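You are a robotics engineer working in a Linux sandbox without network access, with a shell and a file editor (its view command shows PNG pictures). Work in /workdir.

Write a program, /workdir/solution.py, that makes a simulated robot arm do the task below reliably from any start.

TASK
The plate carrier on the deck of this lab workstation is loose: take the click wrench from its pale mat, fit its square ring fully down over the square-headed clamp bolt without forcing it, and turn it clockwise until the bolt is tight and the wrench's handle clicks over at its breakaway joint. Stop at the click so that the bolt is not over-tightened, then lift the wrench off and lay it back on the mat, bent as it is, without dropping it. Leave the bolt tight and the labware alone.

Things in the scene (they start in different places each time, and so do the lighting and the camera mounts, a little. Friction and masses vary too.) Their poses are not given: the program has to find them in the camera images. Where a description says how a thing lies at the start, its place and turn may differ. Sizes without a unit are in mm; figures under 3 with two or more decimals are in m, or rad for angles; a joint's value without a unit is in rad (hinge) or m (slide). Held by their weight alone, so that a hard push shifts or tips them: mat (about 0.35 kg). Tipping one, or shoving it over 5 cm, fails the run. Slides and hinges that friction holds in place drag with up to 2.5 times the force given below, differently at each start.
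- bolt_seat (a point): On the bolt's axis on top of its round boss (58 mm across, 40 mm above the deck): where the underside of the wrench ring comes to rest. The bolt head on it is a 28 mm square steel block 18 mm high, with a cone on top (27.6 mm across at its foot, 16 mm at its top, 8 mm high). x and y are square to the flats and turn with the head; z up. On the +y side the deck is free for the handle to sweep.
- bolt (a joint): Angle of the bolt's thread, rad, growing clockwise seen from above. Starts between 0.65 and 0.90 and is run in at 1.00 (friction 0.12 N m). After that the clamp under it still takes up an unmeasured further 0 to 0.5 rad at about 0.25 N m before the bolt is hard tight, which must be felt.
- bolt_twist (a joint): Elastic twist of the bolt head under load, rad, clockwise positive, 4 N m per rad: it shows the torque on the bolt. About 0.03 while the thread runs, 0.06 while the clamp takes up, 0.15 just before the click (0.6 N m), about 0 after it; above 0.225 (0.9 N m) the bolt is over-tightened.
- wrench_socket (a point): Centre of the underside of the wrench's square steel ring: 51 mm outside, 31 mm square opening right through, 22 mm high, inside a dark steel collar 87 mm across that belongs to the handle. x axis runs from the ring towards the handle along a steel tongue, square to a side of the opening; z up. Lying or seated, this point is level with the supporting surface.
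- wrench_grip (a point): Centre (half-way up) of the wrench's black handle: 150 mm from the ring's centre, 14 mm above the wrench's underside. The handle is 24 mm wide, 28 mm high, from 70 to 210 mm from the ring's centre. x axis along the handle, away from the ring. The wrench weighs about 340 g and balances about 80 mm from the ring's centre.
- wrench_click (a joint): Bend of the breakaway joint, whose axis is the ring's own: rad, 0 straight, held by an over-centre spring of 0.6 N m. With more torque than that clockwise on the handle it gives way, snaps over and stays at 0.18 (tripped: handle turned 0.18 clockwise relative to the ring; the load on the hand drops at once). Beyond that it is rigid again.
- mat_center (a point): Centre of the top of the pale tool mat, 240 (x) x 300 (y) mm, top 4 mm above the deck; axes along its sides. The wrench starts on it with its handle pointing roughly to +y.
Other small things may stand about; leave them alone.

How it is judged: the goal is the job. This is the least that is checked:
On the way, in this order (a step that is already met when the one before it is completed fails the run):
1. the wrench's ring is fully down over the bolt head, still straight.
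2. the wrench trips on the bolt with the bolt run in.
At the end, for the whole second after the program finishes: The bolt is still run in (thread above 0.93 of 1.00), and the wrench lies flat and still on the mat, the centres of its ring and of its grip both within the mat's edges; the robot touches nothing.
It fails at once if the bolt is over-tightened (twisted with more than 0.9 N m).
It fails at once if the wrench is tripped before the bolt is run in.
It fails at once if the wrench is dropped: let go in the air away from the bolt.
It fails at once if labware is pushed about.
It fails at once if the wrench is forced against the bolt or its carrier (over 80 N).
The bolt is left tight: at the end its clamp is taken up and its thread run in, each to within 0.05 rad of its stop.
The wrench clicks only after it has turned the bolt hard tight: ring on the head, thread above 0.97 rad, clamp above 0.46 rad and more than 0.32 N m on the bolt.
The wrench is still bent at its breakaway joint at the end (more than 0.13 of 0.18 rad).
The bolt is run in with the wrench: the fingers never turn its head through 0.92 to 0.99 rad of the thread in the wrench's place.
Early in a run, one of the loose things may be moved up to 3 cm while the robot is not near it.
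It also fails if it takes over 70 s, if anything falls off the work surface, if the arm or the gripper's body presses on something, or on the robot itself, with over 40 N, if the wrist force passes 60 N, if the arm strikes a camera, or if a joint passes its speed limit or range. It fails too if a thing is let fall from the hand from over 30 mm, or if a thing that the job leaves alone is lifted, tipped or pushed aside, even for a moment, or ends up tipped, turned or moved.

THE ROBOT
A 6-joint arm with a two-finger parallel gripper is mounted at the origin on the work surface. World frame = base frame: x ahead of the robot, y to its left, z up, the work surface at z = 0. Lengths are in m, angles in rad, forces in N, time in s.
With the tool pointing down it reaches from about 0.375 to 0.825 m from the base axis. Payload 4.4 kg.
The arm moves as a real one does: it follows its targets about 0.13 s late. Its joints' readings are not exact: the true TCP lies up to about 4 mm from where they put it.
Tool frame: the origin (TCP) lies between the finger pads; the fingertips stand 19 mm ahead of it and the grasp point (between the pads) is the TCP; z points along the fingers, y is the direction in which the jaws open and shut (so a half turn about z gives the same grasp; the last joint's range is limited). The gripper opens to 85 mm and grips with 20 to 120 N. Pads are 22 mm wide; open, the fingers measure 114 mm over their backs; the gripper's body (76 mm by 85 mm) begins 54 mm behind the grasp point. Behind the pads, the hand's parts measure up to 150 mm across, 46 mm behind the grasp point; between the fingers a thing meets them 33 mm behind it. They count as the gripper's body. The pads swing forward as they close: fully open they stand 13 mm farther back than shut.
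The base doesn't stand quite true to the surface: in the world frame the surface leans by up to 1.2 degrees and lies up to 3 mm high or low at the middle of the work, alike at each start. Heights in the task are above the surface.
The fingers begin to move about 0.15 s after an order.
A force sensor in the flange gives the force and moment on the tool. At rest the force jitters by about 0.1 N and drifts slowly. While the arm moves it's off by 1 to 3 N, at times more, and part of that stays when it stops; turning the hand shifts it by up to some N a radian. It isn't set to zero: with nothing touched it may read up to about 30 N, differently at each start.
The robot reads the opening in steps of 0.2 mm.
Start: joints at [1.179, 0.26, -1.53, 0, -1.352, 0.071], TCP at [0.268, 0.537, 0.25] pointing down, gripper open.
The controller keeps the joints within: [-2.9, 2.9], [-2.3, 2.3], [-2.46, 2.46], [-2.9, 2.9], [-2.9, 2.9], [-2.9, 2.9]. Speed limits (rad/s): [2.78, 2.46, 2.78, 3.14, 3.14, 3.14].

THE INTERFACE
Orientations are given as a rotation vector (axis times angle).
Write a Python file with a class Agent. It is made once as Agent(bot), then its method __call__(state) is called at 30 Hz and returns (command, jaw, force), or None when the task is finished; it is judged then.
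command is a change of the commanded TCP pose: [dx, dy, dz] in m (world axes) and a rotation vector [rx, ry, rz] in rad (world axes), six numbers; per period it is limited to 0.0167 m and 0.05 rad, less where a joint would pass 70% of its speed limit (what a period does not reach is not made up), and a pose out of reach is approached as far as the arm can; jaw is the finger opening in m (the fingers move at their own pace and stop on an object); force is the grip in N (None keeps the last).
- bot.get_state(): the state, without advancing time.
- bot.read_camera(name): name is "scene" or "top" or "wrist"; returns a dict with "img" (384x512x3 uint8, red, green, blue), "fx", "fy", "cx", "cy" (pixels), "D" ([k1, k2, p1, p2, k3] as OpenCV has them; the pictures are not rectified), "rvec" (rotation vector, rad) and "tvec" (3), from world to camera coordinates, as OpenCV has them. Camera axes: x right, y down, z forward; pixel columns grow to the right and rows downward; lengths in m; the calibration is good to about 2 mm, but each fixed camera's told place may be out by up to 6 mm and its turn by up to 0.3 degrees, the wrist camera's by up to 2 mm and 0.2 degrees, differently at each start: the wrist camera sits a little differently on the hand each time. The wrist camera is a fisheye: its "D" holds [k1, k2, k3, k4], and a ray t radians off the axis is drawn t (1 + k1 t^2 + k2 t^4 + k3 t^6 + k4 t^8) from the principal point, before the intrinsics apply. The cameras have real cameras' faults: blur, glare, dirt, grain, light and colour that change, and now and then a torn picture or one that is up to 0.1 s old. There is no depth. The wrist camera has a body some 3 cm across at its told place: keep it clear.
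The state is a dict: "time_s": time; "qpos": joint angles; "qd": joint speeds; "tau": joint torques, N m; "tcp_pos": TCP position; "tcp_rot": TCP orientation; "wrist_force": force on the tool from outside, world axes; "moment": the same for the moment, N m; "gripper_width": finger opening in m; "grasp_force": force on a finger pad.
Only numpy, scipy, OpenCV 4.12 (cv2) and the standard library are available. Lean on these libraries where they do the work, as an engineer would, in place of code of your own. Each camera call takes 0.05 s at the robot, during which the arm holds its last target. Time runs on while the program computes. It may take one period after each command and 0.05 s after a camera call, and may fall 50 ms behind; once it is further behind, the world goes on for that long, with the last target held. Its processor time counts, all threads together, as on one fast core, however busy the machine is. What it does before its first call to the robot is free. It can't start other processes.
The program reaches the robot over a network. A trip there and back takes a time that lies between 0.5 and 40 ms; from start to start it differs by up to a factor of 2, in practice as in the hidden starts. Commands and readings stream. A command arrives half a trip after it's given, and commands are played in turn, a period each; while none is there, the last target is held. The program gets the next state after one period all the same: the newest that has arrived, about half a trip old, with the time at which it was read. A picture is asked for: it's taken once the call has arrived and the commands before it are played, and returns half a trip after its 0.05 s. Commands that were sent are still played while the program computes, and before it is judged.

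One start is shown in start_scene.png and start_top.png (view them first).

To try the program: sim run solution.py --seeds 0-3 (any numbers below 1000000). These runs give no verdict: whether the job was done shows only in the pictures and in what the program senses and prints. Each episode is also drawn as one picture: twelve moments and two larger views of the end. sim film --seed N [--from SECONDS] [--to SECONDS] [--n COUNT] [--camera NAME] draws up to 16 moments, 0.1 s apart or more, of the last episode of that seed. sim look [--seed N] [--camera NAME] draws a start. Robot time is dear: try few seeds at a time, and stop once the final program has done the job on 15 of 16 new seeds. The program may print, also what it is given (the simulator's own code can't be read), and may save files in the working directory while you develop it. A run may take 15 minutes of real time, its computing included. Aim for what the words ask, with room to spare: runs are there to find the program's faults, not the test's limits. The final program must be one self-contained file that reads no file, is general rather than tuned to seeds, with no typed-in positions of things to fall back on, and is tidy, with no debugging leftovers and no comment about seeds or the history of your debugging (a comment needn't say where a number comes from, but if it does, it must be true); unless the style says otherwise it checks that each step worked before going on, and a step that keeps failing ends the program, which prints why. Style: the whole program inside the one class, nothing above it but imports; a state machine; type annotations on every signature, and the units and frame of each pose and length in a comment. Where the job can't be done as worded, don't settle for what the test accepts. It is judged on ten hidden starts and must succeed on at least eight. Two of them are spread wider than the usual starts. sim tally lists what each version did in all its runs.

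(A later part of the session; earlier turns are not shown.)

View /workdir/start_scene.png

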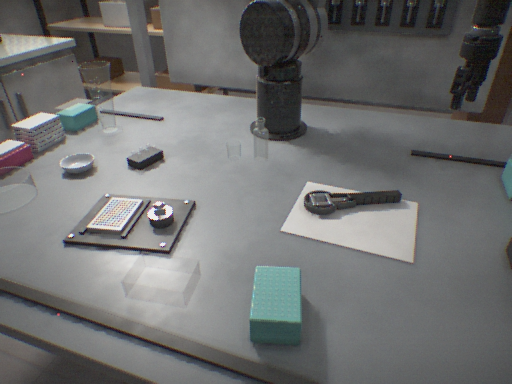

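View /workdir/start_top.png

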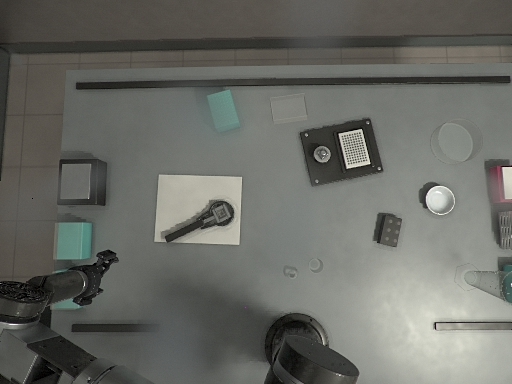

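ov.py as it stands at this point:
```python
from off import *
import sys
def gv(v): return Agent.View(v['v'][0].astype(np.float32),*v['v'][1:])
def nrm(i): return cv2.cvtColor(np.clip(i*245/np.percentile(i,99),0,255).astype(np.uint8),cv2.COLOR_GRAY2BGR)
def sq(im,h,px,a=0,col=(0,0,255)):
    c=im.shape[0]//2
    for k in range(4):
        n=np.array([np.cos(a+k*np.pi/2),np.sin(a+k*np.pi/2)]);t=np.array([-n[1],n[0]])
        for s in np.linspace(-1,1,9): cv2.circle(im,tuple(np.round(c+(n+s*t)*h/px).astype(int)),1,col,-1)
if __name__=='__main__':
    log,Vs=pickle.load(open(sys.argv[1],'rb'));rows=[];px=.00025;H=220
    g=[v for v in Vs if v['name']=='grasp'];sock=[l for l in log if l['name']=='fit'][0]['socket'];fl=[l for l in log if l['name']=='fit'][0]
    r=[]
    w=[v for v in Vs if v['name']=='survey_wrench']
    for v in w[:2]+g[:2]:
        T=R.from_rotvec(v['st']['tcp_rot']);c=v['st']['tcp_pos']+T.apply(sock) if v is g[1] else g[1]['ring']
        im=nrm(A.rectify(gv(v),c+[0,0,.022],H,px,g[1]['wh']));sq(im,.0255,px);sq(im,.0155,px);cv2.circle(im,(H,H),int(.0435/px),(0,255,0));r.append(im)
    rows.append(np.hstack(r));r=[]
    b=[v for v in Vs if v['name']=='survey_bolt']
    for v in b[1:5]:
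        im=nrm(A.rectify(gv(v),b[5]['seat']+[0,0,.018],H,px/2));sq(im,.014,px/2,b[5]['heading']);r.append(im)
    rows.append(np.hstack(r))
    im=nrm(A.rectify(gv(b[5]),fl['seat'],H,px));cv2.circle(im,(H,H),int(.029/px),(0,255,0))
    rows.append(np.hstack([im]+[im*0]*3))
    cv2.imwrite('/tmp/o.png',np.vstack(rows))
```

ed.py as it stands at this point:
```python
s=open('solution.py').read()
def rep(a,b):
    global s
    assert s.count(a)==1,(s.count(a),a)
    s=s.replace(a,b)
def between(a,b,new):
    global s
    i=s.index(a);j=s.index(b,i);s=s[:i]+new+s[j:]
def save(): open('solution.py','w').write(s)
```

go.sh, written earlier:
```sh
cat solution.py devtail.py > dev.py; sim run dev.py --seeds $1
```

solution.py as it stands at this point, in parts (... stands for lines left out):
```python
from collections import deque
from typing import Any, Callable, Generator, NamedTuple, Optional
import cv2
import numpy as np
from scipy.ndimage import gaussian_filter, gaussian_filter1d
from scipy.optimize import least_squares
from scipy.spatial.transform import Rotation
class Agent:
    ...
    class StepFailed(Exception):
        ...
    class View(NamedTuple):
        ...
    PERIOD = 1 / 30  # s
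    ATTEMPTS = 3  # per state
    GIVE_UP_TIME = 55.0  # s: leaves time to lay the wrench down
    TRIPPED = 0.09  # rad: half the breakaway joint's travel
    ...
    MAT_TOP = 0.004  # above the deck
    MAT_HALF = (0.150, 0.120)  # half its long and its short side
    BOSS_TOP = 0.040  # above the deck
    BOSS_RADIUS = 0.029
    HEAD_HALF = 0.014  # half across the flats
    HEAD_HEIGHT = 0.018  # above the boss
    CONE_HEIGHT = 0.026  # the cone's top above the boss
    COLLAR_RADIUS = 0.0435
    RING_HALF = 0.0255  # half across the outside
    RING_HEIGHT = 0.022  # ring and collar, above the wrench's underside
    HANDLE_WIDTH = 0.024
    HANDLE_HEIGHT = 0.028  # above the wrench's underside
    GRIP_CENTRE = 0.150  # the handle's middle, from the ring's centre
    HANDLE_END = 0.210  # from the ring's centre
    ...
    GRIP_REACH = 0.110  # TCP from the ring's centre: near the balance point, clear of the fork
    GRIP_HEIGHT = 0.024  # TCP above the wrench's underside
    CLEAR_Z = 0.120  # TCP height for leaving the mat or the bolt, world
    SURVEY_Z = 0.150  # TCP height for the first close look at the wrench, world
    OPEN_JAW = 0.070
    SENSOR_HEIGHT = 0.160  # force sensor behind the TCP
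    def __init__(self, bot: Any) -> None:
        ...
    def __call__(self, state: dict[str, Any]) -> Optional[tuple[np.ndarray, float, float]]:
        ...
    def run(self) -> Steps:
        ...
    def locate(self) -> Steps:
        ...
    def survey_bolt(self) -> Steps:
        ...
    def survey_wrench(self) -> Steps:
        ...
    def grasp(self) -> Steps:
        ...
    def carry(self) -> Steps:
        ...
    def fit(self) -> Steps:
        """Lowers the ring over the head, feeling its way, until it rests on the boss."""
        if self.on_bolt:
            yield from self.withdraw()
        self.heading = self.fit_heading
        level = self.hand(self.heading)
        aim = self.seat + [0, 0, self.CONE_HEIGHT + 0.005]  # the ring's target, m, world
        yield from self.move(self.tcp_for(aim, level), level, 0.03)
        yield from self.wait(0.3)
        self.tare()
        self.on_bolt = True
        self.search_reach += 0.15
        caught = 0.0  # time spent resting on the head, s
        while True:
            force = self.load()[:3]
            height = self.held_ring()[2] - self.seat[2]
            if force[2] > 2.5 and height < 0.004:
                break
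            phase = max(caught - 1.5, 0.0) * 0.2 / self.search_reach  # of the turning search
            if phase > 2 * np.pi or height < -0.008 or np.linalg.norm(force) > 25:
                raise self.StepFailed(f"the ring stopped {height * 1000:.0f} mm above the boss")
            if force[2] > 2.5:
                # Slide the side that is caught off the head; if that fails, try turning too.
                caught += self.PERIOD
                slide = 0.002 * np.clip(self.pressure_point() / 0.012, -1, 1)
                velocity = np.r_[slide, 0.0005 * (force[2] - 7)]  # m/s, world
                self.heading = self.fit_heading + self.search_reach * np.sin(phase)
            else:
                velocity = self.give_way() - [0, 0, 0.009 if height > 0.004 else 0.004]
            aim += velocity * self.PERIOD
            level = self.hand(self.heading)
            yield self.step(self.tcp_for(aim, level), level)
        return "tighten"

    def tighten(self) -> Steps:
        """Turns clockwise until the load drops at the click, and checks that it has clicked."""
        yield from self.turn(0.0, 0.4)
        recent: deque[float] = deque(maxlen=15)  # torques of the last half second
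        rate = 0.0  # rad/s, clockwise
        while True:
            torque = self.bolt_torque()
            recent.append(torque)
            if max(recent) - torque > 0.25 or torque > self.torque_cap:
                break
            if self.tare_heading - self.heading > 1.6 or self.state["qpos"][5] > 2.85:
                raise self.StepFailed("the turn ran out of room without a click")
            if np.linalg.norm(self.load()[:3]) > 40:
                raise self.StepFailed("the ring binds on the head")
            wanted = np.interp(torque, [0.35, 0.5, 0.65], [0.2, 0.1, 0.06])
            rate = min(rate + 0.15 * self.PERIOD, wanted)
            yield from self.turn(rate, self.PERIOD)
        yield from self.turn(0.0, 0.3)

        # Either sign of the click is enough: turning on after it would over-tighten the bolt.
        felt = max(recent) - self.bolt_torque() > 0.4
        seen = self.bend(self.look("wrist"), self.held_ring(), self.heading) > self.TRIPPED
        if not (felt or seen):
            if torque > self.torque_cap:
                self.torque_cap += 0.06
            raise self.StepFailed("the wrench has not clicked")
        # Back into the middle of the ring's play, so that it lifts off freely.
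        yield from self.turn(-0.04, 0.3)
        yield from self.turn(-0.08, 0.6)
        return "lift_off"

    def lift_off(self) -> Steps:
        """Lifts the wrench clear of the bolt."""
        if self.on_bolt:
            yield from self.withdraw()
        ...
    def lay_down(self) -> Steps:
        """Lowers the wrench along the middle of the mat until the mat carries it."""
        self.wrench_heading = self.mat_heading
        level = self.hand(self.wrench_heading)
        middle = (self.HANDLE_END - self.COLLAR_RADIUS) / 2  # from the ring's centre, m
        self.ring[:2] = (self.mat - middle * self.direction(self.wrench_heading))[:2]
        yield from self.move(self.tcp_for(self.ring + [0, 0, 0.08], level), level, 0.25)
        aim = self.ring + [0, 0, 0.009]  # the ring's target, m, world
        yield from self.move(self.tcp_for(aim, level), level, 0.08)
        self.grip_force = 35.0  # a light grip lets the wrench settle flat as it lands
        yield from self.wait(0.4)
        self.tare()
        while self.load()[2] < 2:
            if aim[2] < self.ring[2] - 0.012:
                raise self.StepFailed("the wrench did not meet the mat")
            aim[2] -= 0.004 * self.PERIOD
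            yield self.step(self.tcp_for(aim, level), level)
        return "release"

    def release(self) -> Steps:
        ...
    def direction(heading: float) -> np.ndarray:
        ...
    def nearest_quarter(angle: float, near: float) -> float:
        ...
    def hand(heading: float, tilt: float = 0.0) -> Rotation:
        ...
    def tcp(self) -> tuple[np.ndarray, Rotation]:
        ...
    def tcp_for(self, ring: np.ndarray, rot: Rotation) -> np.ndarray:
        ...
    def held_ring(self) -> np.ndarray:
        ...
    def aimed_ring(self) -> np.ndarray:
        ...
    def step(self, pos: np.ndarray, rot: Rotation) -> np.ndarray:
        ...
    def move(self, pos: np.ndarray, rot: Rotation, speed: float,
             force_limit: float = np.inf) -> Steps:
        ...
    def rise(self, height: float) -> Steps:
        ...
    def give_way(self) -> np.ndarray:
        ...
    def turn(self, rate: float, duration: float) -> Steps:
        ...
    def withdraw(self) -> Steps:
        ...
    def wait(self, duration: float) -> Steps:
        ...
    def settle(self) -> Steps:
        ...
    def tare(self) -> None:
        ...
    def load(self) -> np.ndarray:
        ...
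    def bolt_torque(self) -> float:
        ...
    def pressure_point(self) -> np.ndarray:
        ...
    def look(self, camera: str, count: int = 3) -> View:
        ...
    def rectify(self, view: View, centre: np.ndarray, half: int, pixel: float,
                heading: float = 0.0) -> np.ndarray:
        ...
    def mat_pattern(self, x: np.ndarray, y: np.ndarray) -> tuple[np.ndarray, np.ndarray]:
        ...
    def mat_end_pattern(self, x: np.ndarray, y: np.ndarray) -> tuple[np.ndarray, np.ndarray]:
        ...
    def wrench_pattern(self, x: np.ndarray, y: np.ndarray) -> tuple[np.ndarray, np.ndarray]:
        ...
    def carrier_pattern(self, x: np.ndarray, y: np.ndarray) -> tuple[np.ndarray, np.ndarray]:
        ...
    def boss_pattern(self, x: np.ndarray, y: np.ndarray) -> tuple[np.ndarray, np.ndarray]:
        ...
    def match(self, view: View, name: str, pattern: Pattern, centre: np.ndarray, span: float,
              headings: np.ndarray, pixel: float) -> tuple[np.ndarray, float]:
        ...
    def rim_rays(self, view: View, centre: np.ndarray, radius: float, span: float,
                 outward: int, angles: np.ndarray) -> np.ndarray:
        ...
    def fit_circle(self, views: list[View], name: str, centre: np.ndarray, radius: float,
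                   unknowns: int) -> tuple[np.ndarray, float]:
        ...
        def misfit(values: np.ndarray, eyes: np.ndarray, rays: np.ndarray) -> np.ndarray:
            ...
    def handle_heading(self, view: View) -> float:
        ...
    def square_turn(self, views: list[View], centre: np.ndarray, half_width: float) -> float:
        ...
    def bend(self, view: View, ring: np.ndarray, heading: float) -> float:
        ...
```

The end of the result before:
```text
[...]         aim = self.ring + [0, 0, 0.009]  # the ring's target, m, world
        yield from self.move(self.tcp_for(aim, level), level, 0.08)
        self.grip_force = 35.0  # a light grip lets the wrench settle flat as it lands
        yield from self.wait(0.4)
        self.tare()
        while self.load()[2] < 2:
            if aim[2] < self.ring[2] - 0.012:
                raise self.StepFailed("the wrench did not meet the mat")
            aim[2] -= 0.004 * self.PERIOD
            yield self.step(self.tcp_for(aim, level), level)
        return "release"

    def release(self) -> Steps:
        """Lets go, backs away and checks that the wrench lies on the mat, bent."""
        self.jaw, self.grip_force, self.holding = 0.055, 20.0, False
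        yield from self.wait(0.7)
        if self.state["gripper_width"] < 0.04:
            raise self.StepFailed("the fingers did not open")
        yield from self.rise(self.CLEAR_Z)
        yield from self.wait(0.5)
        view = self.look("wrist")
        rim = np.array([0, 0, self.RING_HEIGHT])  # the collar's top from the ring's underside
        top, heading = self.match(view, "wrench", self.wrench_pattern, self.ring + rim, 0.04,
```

```bash
cd /workdir; mv data/r_* old; for s in 18 112 137 139; do sh go.sh $s; done; python3 summ.py data/r_*
```

```text
seed 18: ran (47.17 s, 0.68 s of it while the program computed)
  peaks (forces smoothed over 0.04 s; joint_speed as a share of its limit): {'wrist_N': 18.57, 'joint_speed': 0.43}
  printed:
    [0.0]locate [0.1]survey_bolt [11.2]survey_wrench [15.0]grasp [19.4]carry [23.1]fit [29.3]tighten [35.7]lift_off [37.9]lay_down [43.7]release Bolt tight, wrench back on its mat.
    data/r_22261_655_-32.pkl
seed 18 drawn, picture: /workdir/pics/film_17_18.png
1 run
seed 112: ran (47.63 s, 0.68 s of it while the program computed)
  peaks (forces smoothed over 0.04 s; joint_speed as a share of its limit): {'wrist_N': 23.55, 'joint_speed': 0.48}
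  printed:
    [0.0]locate [0.1]survey_bolt [11.1]survey_wrench [15.1]grasp [19.6]carry [23.6]fit [29.3]tighten [36.0]lift_off [38.3]lay_down [44.2]release Bolt tight, wrench back on its mat.
    data/r_22305_444_3.pkl
seed 112 drawn, picture: /workdir/pics/film_18_112.png
1 run
seed 137: ran (48.33 s, 0.62 s of it while the program computed)
  peaks (forces smoothed over 0.04 s; joint_speed as a share of its limit): {'wrist_N': 24.64, 'joint_speed': 0.37}
  printed:
    [0.0]locate [0.1]survey_bolt [11.1]survey_wrench [14.9]grasp [19.5]carry [23.0]fit [28.4]tighten tighten: the wrench has not clicked
    [33.8]tighten [36.7]lift_off [38.9]lay_down [44.9]release Bolt tight, wrench back on its mat.
    data/r_22353_703_-129.pkl
seed 137 drawn, picture: /workdir/pics/film_19_137.png
1 run
seed 139: ran (52.22 s, 0.65 s of it while the program computed)
  peaks (forces smoothed over 0.04 s; joint_speed as a share of its limit): {'wrist_N': 20.58, 'joint_speed': 0.39}
  printed:
    [0.0]locate [0.1]survey_bolt [10.7]survey_wrench [16.2]grasp [20.9]carry [26.6]fit [32.2]tighten [38.7]lift_off [40.9]lay_down [48.7]release Bolt tight, wrench back on its mat.
    data/r_22404_670_-171.pkl
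seed 139 drawn, picture: /workdir/pics/film_20_139.png
1 run
r_22261_655_-32   T46 ch80 h92>51 caught0.0 z0 -2.7 off [ 0.6 -0.3 -1.5] peak0.61 after0.05 max after 0.14 min-0.05 free-0.02 bend0.16 F: grasp14 fit3 turn20 lift10 lay18 q6 2.39 sock [112.3   0.8  29.9]
r_22305_444_3     T46 ch80 h96>49 caught0.0 z0 -1.1 off [ 1.5  0.8 -0.4] peak0.57 after-0.01 max after 0.08 min-0.15 free-0.07 bend0.19 F: grasp23 fit2 turn16 lift12 lay28 q6 2.54 sock [110.5   0.4  26.4]
r_22353_703_-129  T47 ch95 h100>65 caught0.0 z0 0.2 off [1.3 1.3 1. ] peak0.76 after0.73 max after 0.75 min-0.05 free0.03 bend0.20 F: grasp15 fit2 turn24 lift14 lay22 q6 2.07 sock [110.6   0.7  26.7]
r_22404_670_-171  T51 ch80 h90>51 caught0.0 z0 -1.2 off [ 1.   0.2 -0.3] peak0.69 after0.13 max after 0.14 min-0.15 free-0.13 bend0.19 F: grasp20 fit2 turn20 lift10 lay24 q6 2.63 sock [109.6  -0.3  25. ]
```

```bash
cd /workdir; python3 plot.py data/r_22353* data/r_22404*; python3 ov.py data/r_22261*
```

View /tmp/p.png

View /workdir/pics/film_17_18.png

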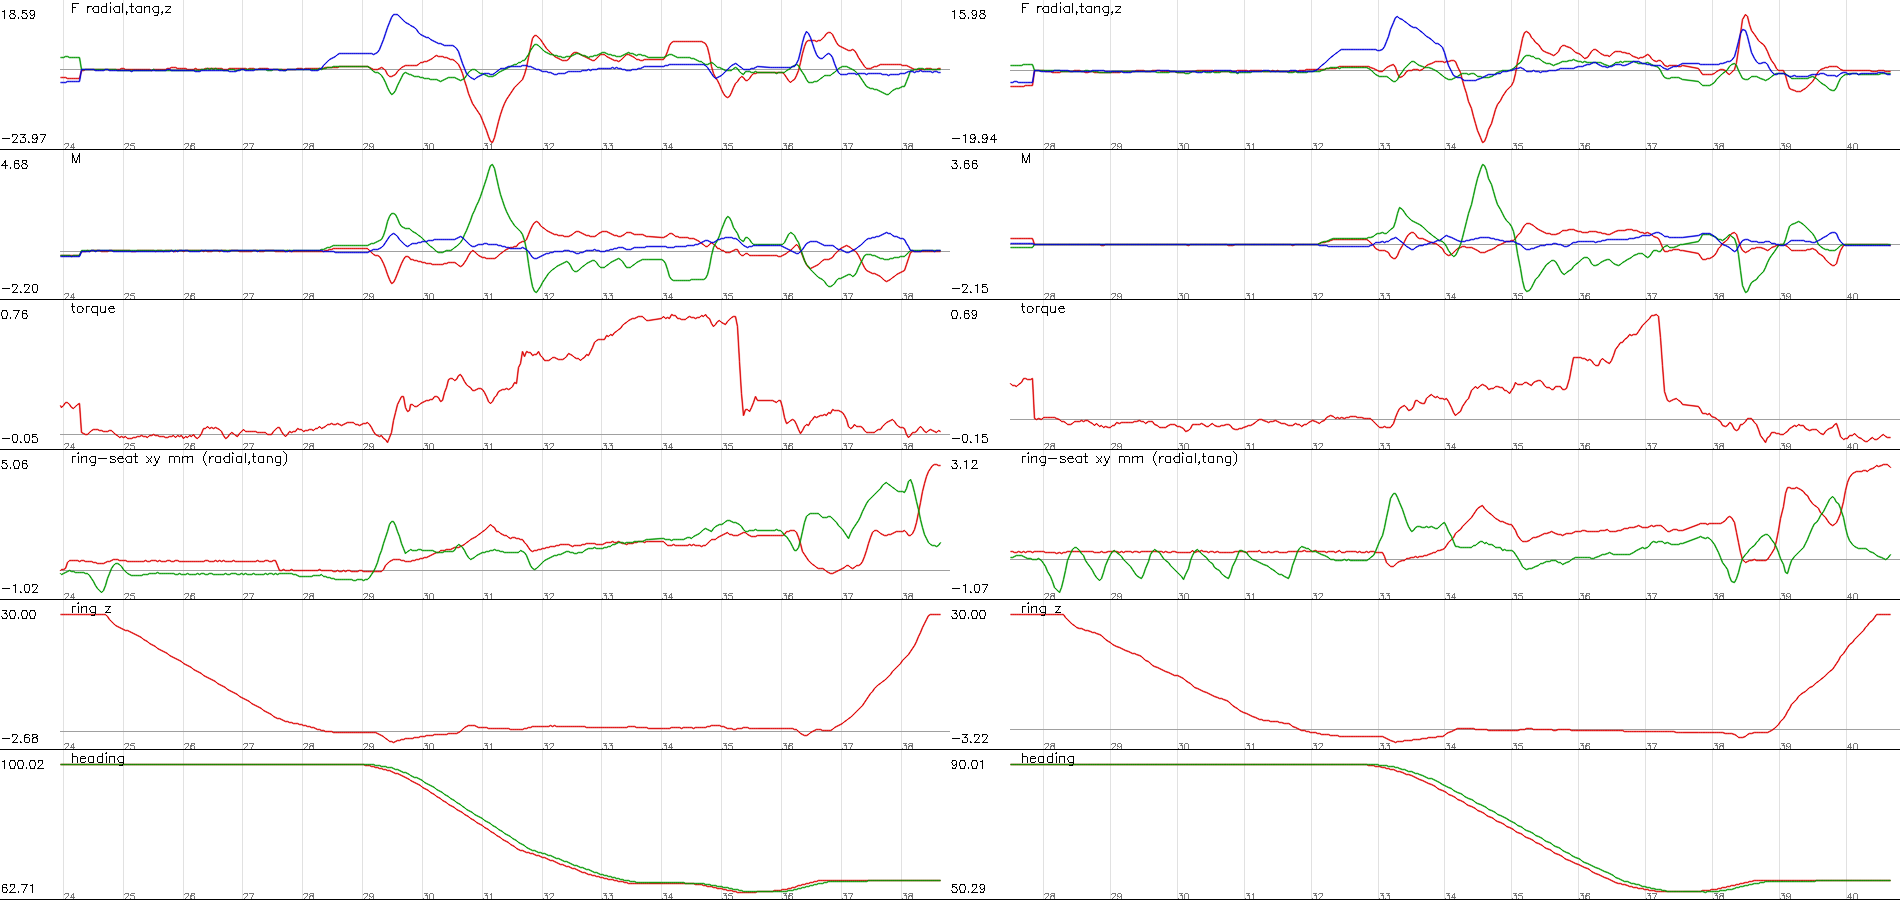

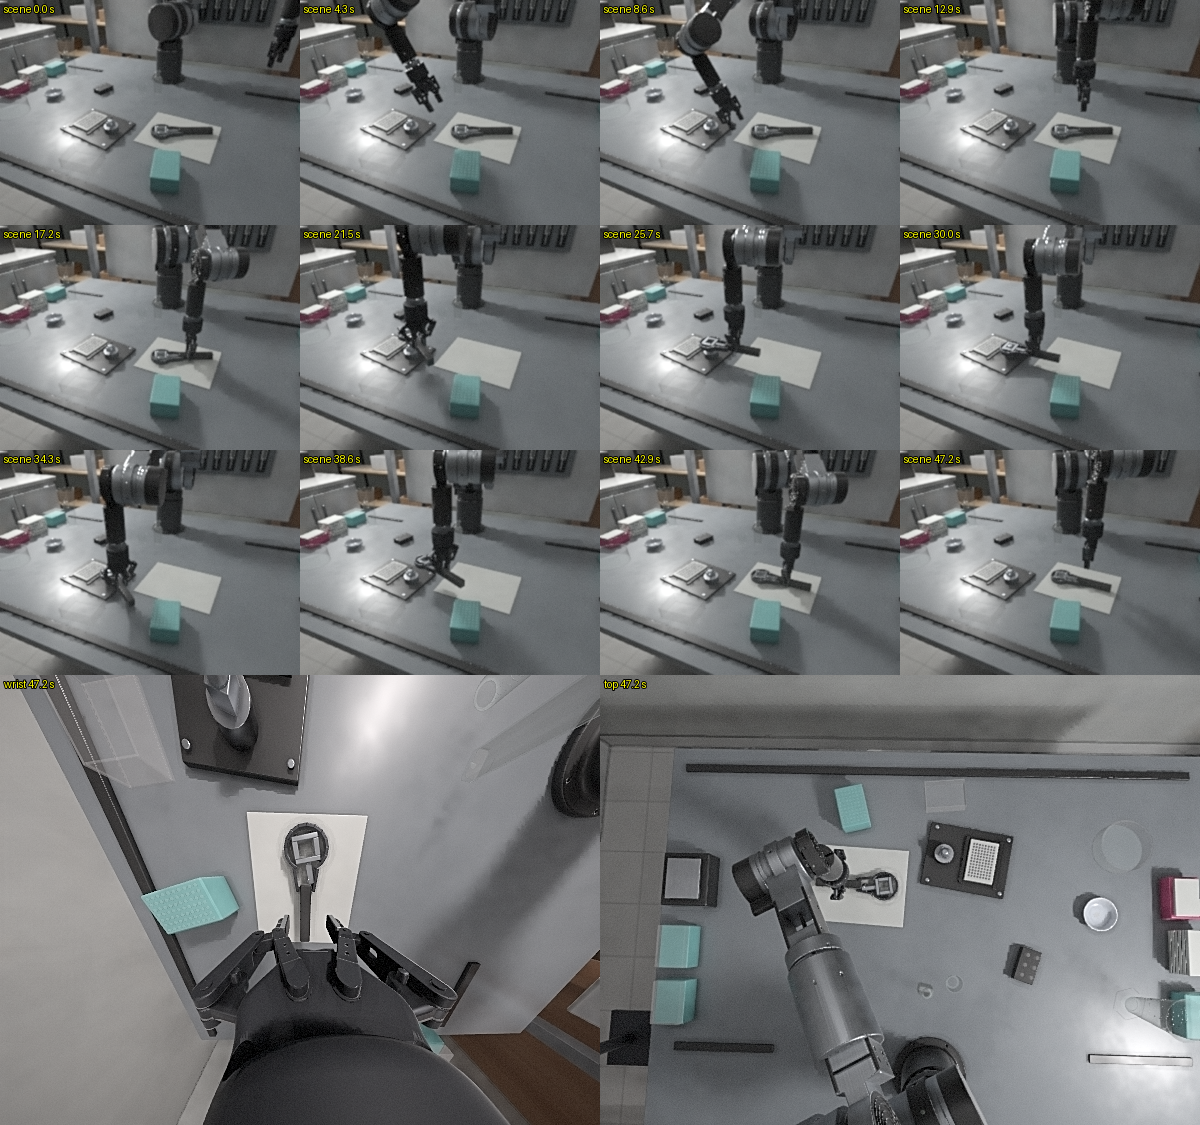

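```bash
cd /workdir; python3 - <<'E'
from ed import *
between('''        # Either sign of the click''','''        # Back into the middle''','''        # Either sign of the click is enough: turning on after it would over-tighten the bolt.
        drop = max(recent) - self.bolt_torque()
        bend = self.bend(self.look("wrist"), self.held_ring(), self.heading)
        if drop < 0.4 and bend < self.TRIPPED:
            # A wrench that is still straight limits the torque itself, so the sensor misled.
            if self.torque_cap > 1.05 or self.state["time_s"] > self.GIVE_UP_TIME:
                raise self.StepFailed("the wrench does not click")
            self.torque_cap = max(self.torque_cap, torque + 0.1)
            return "tighten"
        print(f"Clicked: the torque fell by {drop:.2f} N m and the bend is {bend:.2f} rad.")
''')
rep('''            if force[2] > 2.5 and height < 0.004:
''','''            near_seat = height < 0.005
            if near_seat and force[2] > 4:
''')
rep("height < -0.008 or","height < -0.011 or")
rep('''            if force[2] > 2.5:
''','''            if force[2] > 2.5 and not near_seat:
''')
rep("0.009 if height > 0.004 else 0.004]","0.004 if near_seat else 0.009]")
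rep("while self.load()[2] < 2:","while self.load()[2] < 4.5:")
rep("aim[2] -= 0.004 * self.PERIOD","aim[2] -= 0.0035 * self.PERIOD")
rep("aim[2] < self.ring[2] - 0.012","aim[2] < self.ring[2] - 0.015")
save()
E
awk 'length>100' solution.py; sed -n '375,$p' solution.py; sim run solution.py --seeds 200-203
```

```text
        if not self.failure and self.bend(view, top - rim, heading) < self.TRIPPED:
            raise self.StepFailed("the wrench does not look bent")
        return "done"

    # ------------------------------------------------------------------ motion

    @staticmethod
    def direction(heading: float) -> np.ndarray:
        return np.array([np.cos(heading), np.sin(heading), 0.0])

    @staticmethod
    def nearest_quarter(angle: float, near: float) -> float:
        """The angle nearest `near` that differs from `angle` by whole quarter turns."""
        return near + (angle - near + np.pi / 4) % (np.pi / 2) - np.pi / 4

    @staticmethod
    def hand(heading: float, tilt: float = 0.0) -> Rotation:
        """Tool orientation (world) for a heading: pointing down, or tilted camera side down."""
        return Rotation.from_euler("ZYX", [heading - np.pi, tilt, np.pi])

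    def tcp(self) -> tuple[np.ndarray, Rotation]:
        """Measured TCP position (m) and orientation, world."""
        return np.array(self.state["tcp_pos"]), Rotation.from_rotvec(self.state["tcp_rot"])

    def tcp_for(self, ring: np.ndarray, rot: Rotation) -> np.ndarray:
        """TCP position that puts the held ring's underside at `ring`; both m, world."""
        return ring - rot.apply(self.socket)

    def held_ring(self) -> np.ndarray:
        """Centre of the held ring's underside, m, world."""
        pos, rot = self.tcp()
        return pos + rot.apply(self.socket)

    def aimed_ring(self) -> np.ndarray:
        """Where the commanded pose puts the held ring's underside, m, world."""
        return self.target_pos + self.target_rot.apply(self.socket)

    def step(self, pos: np.ndarray, rot: Rotation) -> np.ndarray:
        """The command that takes the target to a nearby TCP pose (m, world)."""
        command = np.r_[pos - self.target_pos, (rot * self.target_rot.inv()).as_rotvec()]
        self.target_pos, self.target_rot = np.array(pos), rot
        return command

    def move(self, pos: np.ndarray, rot: Rotation, speed: float,
             force_limit: float = np.inf) -> Steps:
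        """Eases to a TCP pose (m, world) at up to `speed` m/s; False if the load stopped it."""
        start_pos, start_rot = self.target_pos, self.target_rot
        turn = (rot * start_rot.inv()).as_rotvec()
        duration = 1.5 * max(np.linalg.norm(pos - start_pos) / speed, np.linalg.norm(turn) / 1.25,
                             0.25)
        for t in np.linspace(0, 1, int(duration / self.PERIOD) + 2)[1:]:
            if np.linalg.norm(self.load()[:3]) > force_limit:
                return False
            share = t * t * (3 - 2 * t)
            yield self.step(start_pos + share * (pos - start_pos),
                            Rotation.from_rotvec(share * turn) * start_rot)
        return True

    def rise(self, height: float) -> Steps:
        """Goes straight up until the TCP is at least at `height` (m, world)."""
        if self.target_pos[2] < height:
            yield from self.move(np.r_[self.target_pos[:2], height], self.target_rot, 0.2)

    def give_way(self) -> np.ndarray:
        """Level velocity (m/s, world) that yields to the sideways force."""
        force = self.load()[:2]
        return np.r_[0.0003 * (force - np.clip(force, -0.5, 0.5)), 0.0]

    def turn(self, rate: float, duration: float) -> Steps:
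        """Turns about the ring at `rate` rad/s clockwise, resting it lightly on the boss."""
        for _ in range(round(duration / self.PERIOD)):
            velocity = self.give_way() + [0, 0, 0.0003 * (self.load()[2] - 2.5)]
            aim = self.aimed_ring() + velocity * self.PERIOD
            self.heading -= rate * self.PERIOD
            level = self.hand(self.heading)
            yield self.step(self.tcp_for(aim, level), level)

    def withdraw(self) -> Steps:
        """Draws the ring up off the head, giving way sideways, and pausing if it binds."""
        aim, deadline = self.aimed_ring(), self.state["time_s"] + 5
        while self.held_ring()[2] < self.seat[2] + self.CONE_HEIGHT + 0.004:
            if self.state["time_s"] > deadline:
                raise self.StepFailed("the ring sticks on the head")
            climb = 0.02 * np.clip(1 + self.load()[2] / 10, 0, 1)
            aim += (self.give_way() + [0, 0, climb]) * self.PERIOD
            yield self.step(self.tcp_for(aim, self.target_rot), self.target_rot)
        self.on_bolt = False

    def wait(self, duration: float) -> Steps:
        for _ in range(round(duration / self.PERIOD)):
            yield np.zeros(6)

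    def settle(self) -> Steps:
        """Waits until the TCP has stood still for a moment, at most 1.3 s."""
        yield from self.wait(0.2)
        trail: deque[np.ndarray] = deque(maxlen=6)
        for _ in range(33):
            trail.append(self.tcp()[0])
            still = len(trail) == trail.maxlen and np.ptp(trail, axis=0).max() < 0.0002
            if still and np.linalg.norm(trail[-1] - self.target_pos) < 0.001:
                return
            yield np.zeros(6)

    # ------------------------------------------------------------------ force

    def tare(self) -> None:
        self.load_zero = np.mean(self.readings, axis=0)
        self.tare_heading = self.heading

    def load(self) -> np.ndarray:
        """Force and moment on the flange since the last tare, smoothed; world axes."""
        # Part of the sensor's offset turns with the hand: its level part runs along an arc.
        turned = self.heading - self.tare_heading
        arc = np.expm1(1j * turned) / np.expm1(1j * self.sweep)
        share = [[arc.real, -arc.imag, 0], [arc.imag, arc.real, 0], [0, 0, turned / self.sweep]]
        shift = (self.zero_shift.reshape(2, 3) @ np.transpose(share)).ravel()
        return np.mean(list(self.readings)[-3:], axis=0) - self.load_zero - shift

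    def bolt_torque(self) -> float:
        """Clockwise torque that the hand puts about the ring's axis."""
        load = self.load()
        lever = self.tcp()[0] - self.held_ring()  # m, world
        return float(load[5] + np.cross(lever, load[:3])[2])

    def pressure_point(self) -> np.ndarray:
        """Where the ring's underside is pressed: (x, y) from its centre, m, world axes."""
        load = self.load()
        sensor = self.tcp()[0] + [0, 0, self.SENSOR_HEIGHT]  # m, world
        moment = load[3:] + np.cross(sensor - self.held_ring(), load[:3])
        return np.array([-moment[1], moment[0]]) / load[2]

    # ------------------------------------------------------------------ vision

    def look(self, camera: str, count: int = 3) -> View:
        """The median of a few pictures, which rids them of grain and tears."""
        shots = [self.bot.read_camera(camera) for _ in range(count)]
        grey = np.median([cv2.cvtColor(s["img"], cv2.COLOR_RGB2GRAY) for s in shots], axis=0)
        shot = shots[count // 2]
        matrix = np.array([[shot["fx"], 0, shot["cx"]], [0, shot["fy"], shot["cy"]], [0, 0, 1]])
        rotation = Rotation.from_rotvec(shot["rvec"]).as_matrix()
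        return self.View(grey.astype(np.float32), matrix, np.asarray(shot["D"], float), rotation,
                         -rotation.T @ shot["tvec"])

    def rectify(self, view: View, centre: np.ndarray, half: int, pixel: float,
                heading: float = 0.0) -> np.ndarray:
        """The level plane through `centre` (m, world) as seen in a view.

        The result has `half` pixels of `pixel` m to each side of the centre; its columns run
        along `heading` and its rows a quarter turn anticlockwise from that.
        """
        along, across = pixel * self.direction(heading), pixel * self.direction(heading + np.pi / 2)
        corner = centre - half * (along + across) - view.eye
        to_pixels = np.linalg.inv(view.rotation @ np.column_stack([along, across, corner]))
        model = cv2.fisheye if len(view.distortion) == 4 else cv2
        maps = model.initUndistortRectifyMap(view.matrix, view.distortion, to_pixels, np.eye(3),
                                             (2 * half + 1, 2 * half + 1), cv2.CV_32FC1)
        return cv2.remap(view.grey, *maps, cv2.INTER_CUBIC, borderMode=cv2.BORDER_REPLICATE)

    # A pattern gives brightness (0 to 1) and a mask at points (x, y): m, in the thing's own
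    # frame, x along its heading.

    def mat_pattern(self, x: np.ndarray, y: np.ndarray) -> tuple[np.ndarray, np.ndarray]:
        outside = np.maximum(abs(x) - self.MAT_HALF[0], abs(y) - self.MAT_HALF[1])
        return 1.0 * (outside < 0), abs(outside) < 0.02

    def mat_end_pattern(self, x: np.ndarray, y: np.ndarray) -> tuple[np.ndarray, np.ndarray]:
        """The mat's half under the ring: the fingers hide the rest from the wrist camera."""
        shade, mask = self.mat_pattern(x, y)
        return shade, mask & (x < 0)

    def wrench_pattern(self, x: np.ndarray, y: np.ndarray) -> tuple[np.ndarray, np.ndarray]:
        collar = np.hypot(x, y) - self.COLLAR_RADIUS
        fork = np.maximum(abs(x - 0.043) - 0.043, abs(y) - 0.022)
        handle = np.maximum(abs(x - 0.1) - 0.1, abs(y) - self.HANDLE_WIDTH / 2)
        outside = np.minimum.reduce([collar, fork, handle])
        return 1.0 * (outside > 0), (outside < 0.02) & (collar > -0.012) & (x < 0.18)

    def carrier_pattern(self, x: np.ndarray, y: np.ndarray) -> tuple[np.ndarray, np.ndarray]:
        """A dark plate with the bright boss, at the origin, and the white well plate behind it."""
        outside = np.maximum(abs(x + 0.073) - 0.127, abs(y) - 0.099)
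        well_plate = np.maximum(abs(x + 0.118) - 0.043, abs(y) - 0.064) < 0
        boss = np.hypot(x, y) < self.BOSS_RADIUS
        return np.select([boss, well_plate, outside > 0], [0.7, 0.9, 0.5], 0.0), outside < 0.015

    def boss_pattern(self, x: np.ndarray, y: np.ndarray) -> tuple[np.ndarray, np.ndarray]:
        outside = np.hypot(x, y) - self.BOSS_RADIUS
        return 1.0 * (outside < 0), outside < 0.015

    def match(self, view: View, name: str, pattern: Pattern, centre: np.ndarray, span: float,
              headings: np.ndarray, pixel: float) -> tuple[np.ndarray, float]:
        """Position (m, world) and heading at which a pattern fits best, within `span` m."""
        half, reach = round(0.24 / pixel), round(span / pixel)
        image = np.log(np.maximum(self.rectify(view, centre, half + reach, pixel), 0) + 15)
        x, y = np.meshgrid(*[np.arange(-half, half + 1) * pixel] * 2)
        fits = []
        for heading in headings:
            cos, sin = np.cos(heading), np.sin(heading)
            shade, mask = pattern(cos * x + sin * y, cos * y - sin * x)
            scores = cv2.matchTemplate(image, cv2.GaussianBlur(np.float32(shade), (0, 0), 0.8),
                                       cv2.TM_CCOEFF_NORMED, mask=np.float32(mask))
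            _, score, _, place = cv2.minMaxLoc(np.nan_to_num(scores, posinf=0, neginf=0))
            fits.append((score, place, heading))
        score, place, heading = max(fits)
        if score < 0.4:
            raise self.StepFailed(f"the {name} is not to be seen (match {score:.2f})")
        return centre + np.r_[(np.array(place) - reach) * pixel, 0.0], heading

    def rim_rays(self, view: View, centre: np.ndarray, radius: float, span: float,
                 outward: int, angles: np.ndarray) -> np.ndarray:
        """Rays (m, world) from the camera to a round edge sought within `span` m of a circle.

        `outward` is +1 if the picture gets brighter outside the edge, and -1 if darker.
        """
        pixel = 0.0002
        radii = np.arange(radius - span, radius + span, pixel)
        half = round(radii[-1] / pixel) + 2
        spokes = np.column_stack([np.cos(angles), np.sin(angles), np.zeros_like(angles)])
        grid = np.float32(half + spokes[:, None, :2] * radii[None, :, None] / pixel)
        # Undoing most of the camera's gamma keeps blur from pushing the edge to its dark side.
        image = np.maximum(self.rectify(view, centre, half, pixel), 0) ** 1.7
        profiles = cv2.remap(image, grid, None, cv2.INTER_LINEAR)
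        slope = outward * gaussian_filter(profiles, (0.6, 3), order=(0, 1), mode="nearest")
        best, strength = slope.argmax(axis=1), slope.max(axis=1)
        good = (best > 2) & (best < len(radii) - 3) & (strength > 0.3 * np.median(strength))
        return (centre + spokes * radii[best, None] - view.eye)[good]

    def fit_circle(self, views: list[View], name: str, centre: np.ndarray, radius: float,
                   unknowns: int) -> tuple[np.ndarray, float]:
        """Centre (m, world) and radius (m) of the boss's or the collar's top edge.

        Of x, y, z and the radius, the first `unknowns` are fitted and the rest kept as given.
        """
        if name == "boss":
            outward, angles = -1, np.radians(np.arange(0, 360, 4))
        else:
            outward, angles = 1, self.wrench_heading + np.radians(np.arange(50, 311, 3))
        circle = np.r_[centre, radius]
        free = slice(unknowns)

        def misfit(values: np.ndarray, eyes: np.ndarray, rays: np.ndarray) -> np.ndarray:
            trial = circle.copy()
            trial[free] = values
            points = eyes + rays * ((trial[2] - eyes[:, 2]) / rays[:, 2])[:, None]
            return (np.linalg.norm(points[:, :2] - trial[:2], axis=1) - trial[3]) * 1000

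        for span in (0.008, 0.004, 0.003):
            found = [self.rim_rays(v, circle[:3], circle[3], span, outward, angles) for v in views]
            eyes = np.repeat([v.eye for v in views], [len(rays) for rays in found], axis=0)
            if len(eyes) < 20:
                raise self.StepFailed(f"the {name}'s edge is not to be seen")
            result = least_squares(misfit, circle[free].copy(), args=(eyes, np.vstack(found)),
                                   loss="cauchy", f_scale=0.3, x_scale=0.001)
            circle[free] = result.x
        support = np.sum(abs(result.fun) < 0.8) / (len(angles) * len(views))
        if support < 0.3 or abs(circle[3] - radius) > 0.003 or abs(circle[2] - centre[2]) > 0.015:
            raise self.StepFailed(f"the {name}'s edge does not fit its circle")
        return circle[:3], circle[3]

    def handle_heading(self, view: View) -> float:
        """Heading of the dark handle, from its two edges, as the wrench lies on the mat."""
        pixel, half = 0.0005, 340
        centre = self.ring + [0, 0, self.HANDLE_HEIGHT]
        image = self.rectify(view, centre, half, pixel, self.wrench_heading)
        slope = gaussian_filter(np.log(np.maximum(image, 0) + 15), 2, order=(1, 0))
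        columns = np.arange(round(0.1 / pixel), half)
        edge = round(self.HANDLE_WIDTH / 2 / pixel)
        turns = np.radians(np.arange(-6, 6.1, 0.2))
        rows = half + np.round(np.outer(turns, columns)).astype(int)
        contrast = slope[rows + edge, half + columns] - slope[rows - edge, half + columns]
        return self.wrench_heading + turns[contrast.mean(axis=1).argmax()]

    def square_turn(self, views: list[View], centre: np.ndarray, half_width: float) -> float:
        """Turn, within a quarter, of a level square about `centre` (m, world), from its edges."""
        pixel, half = 0.0004, round(2 * half_width / 0.0004)
        angles = np.radians(np.arange(360))[:, None, None]
        out = (half_width + np.arange(-0.005, 0.005, pixel))[None, :, None] / pixel
        along = np.linspace(-0.82, 0.82, 16)[None, None, :] * half_width / pixel
        maps = [np.float32(half + m).reshape(360, -1) for m in (
            out * np.cos(angles) - along * np.sin(angles),
            out * np.sin(angles) + along * np.cos(angles))]
        total = np.zeros(90)
        for view in views:
            strips = cv2.remap(self.rectify(view, centre, half, pixel), *maps, cv2.INTER_LINEAR)
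            slope = gaussian_filter1d(strips.reshape(360, -1, 16), 1.2, axis=1, order=1)[:, 5:-5]
            slope = np.sign(slope) * np.sqrt(abs(slope))
            energy = (slope.mean(axis=2) ** 2).mean(axis=1).reshape(4, 90).sum(axis=0)
            total += energy / energy.mean()
        return float(np.radians(total.argmax()))

    def bend(self, view: View, ring: np.ndarray, heading: float) -> float:
        """The breakaway joint's bend, rad, for a ring at `ring` (m, world) and a handle heading."""
        turn = self.square_turn([view], ring + [0, 0, self.RING_HEIGHT], self.RING_HALF)
        return self.nearest_quarter(turn, heading) - heading
seed 200: ran (48.56 s, 0.62 s of it while the program computed)
  peaks (forces smoothed over 0.04 s; joint_speed as a share of its limit): {'wrist_N': 13.99, 'joint_speed': 0.44}
  printed:
    Clicked: the torque fell by 0.57 N m and the bend is 0.19 rad.
    Bolt tight, wrench back on its mat.
seed 201: ran (49.39 s, 0.62 s of it while the program computed)
  peaks (forces smoothed over 0.04 s; joint_speed as a share of its limit): {'wrist_N': 19.61, 'joint_speed': 0.37}
  printed:
    Clicked: the torque fell by 0.51 N m and the bend is 0.19 rad.
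    Bolt tight, wrench back on its mat.
seed 202: ran (49.59 s, 0.62 s of it while the program computed)
  peaks (forces smoothed over 0.04 s; joint_speed as a share of its limit): {'wrist_N': 17.54, 'joint_speed': 0.36}
  printed:
    Clicked: the torque fell by 0.56 N m and the bend is 0.19 rad.
    Bolt tight, wrench back on its mat.
seed 203: ran (50.54 s, 0.62 s of it while the program computed)
  peaks (forces smoothed over 0.04 s; joint_speed as a share of its limit): {'wrist_N': 22.15, 'joint_speed': 0.37}
  printed:
    Clicked: the torque fell by 0.51 N m and the bend is 0.18 rad.
    Bolt tight, wrench back on its mat.
seed 200 drawn, picture: /workdir/pics/film_24_200.png
seed 201 drawn, picture: /workdir/pics/film_24_201.png
seed 202 drawn, picture: /workdir/pics/film_24_202.png
seed 203 drawn, picture: /workdir/pics/film_24_203.png
4 run
```

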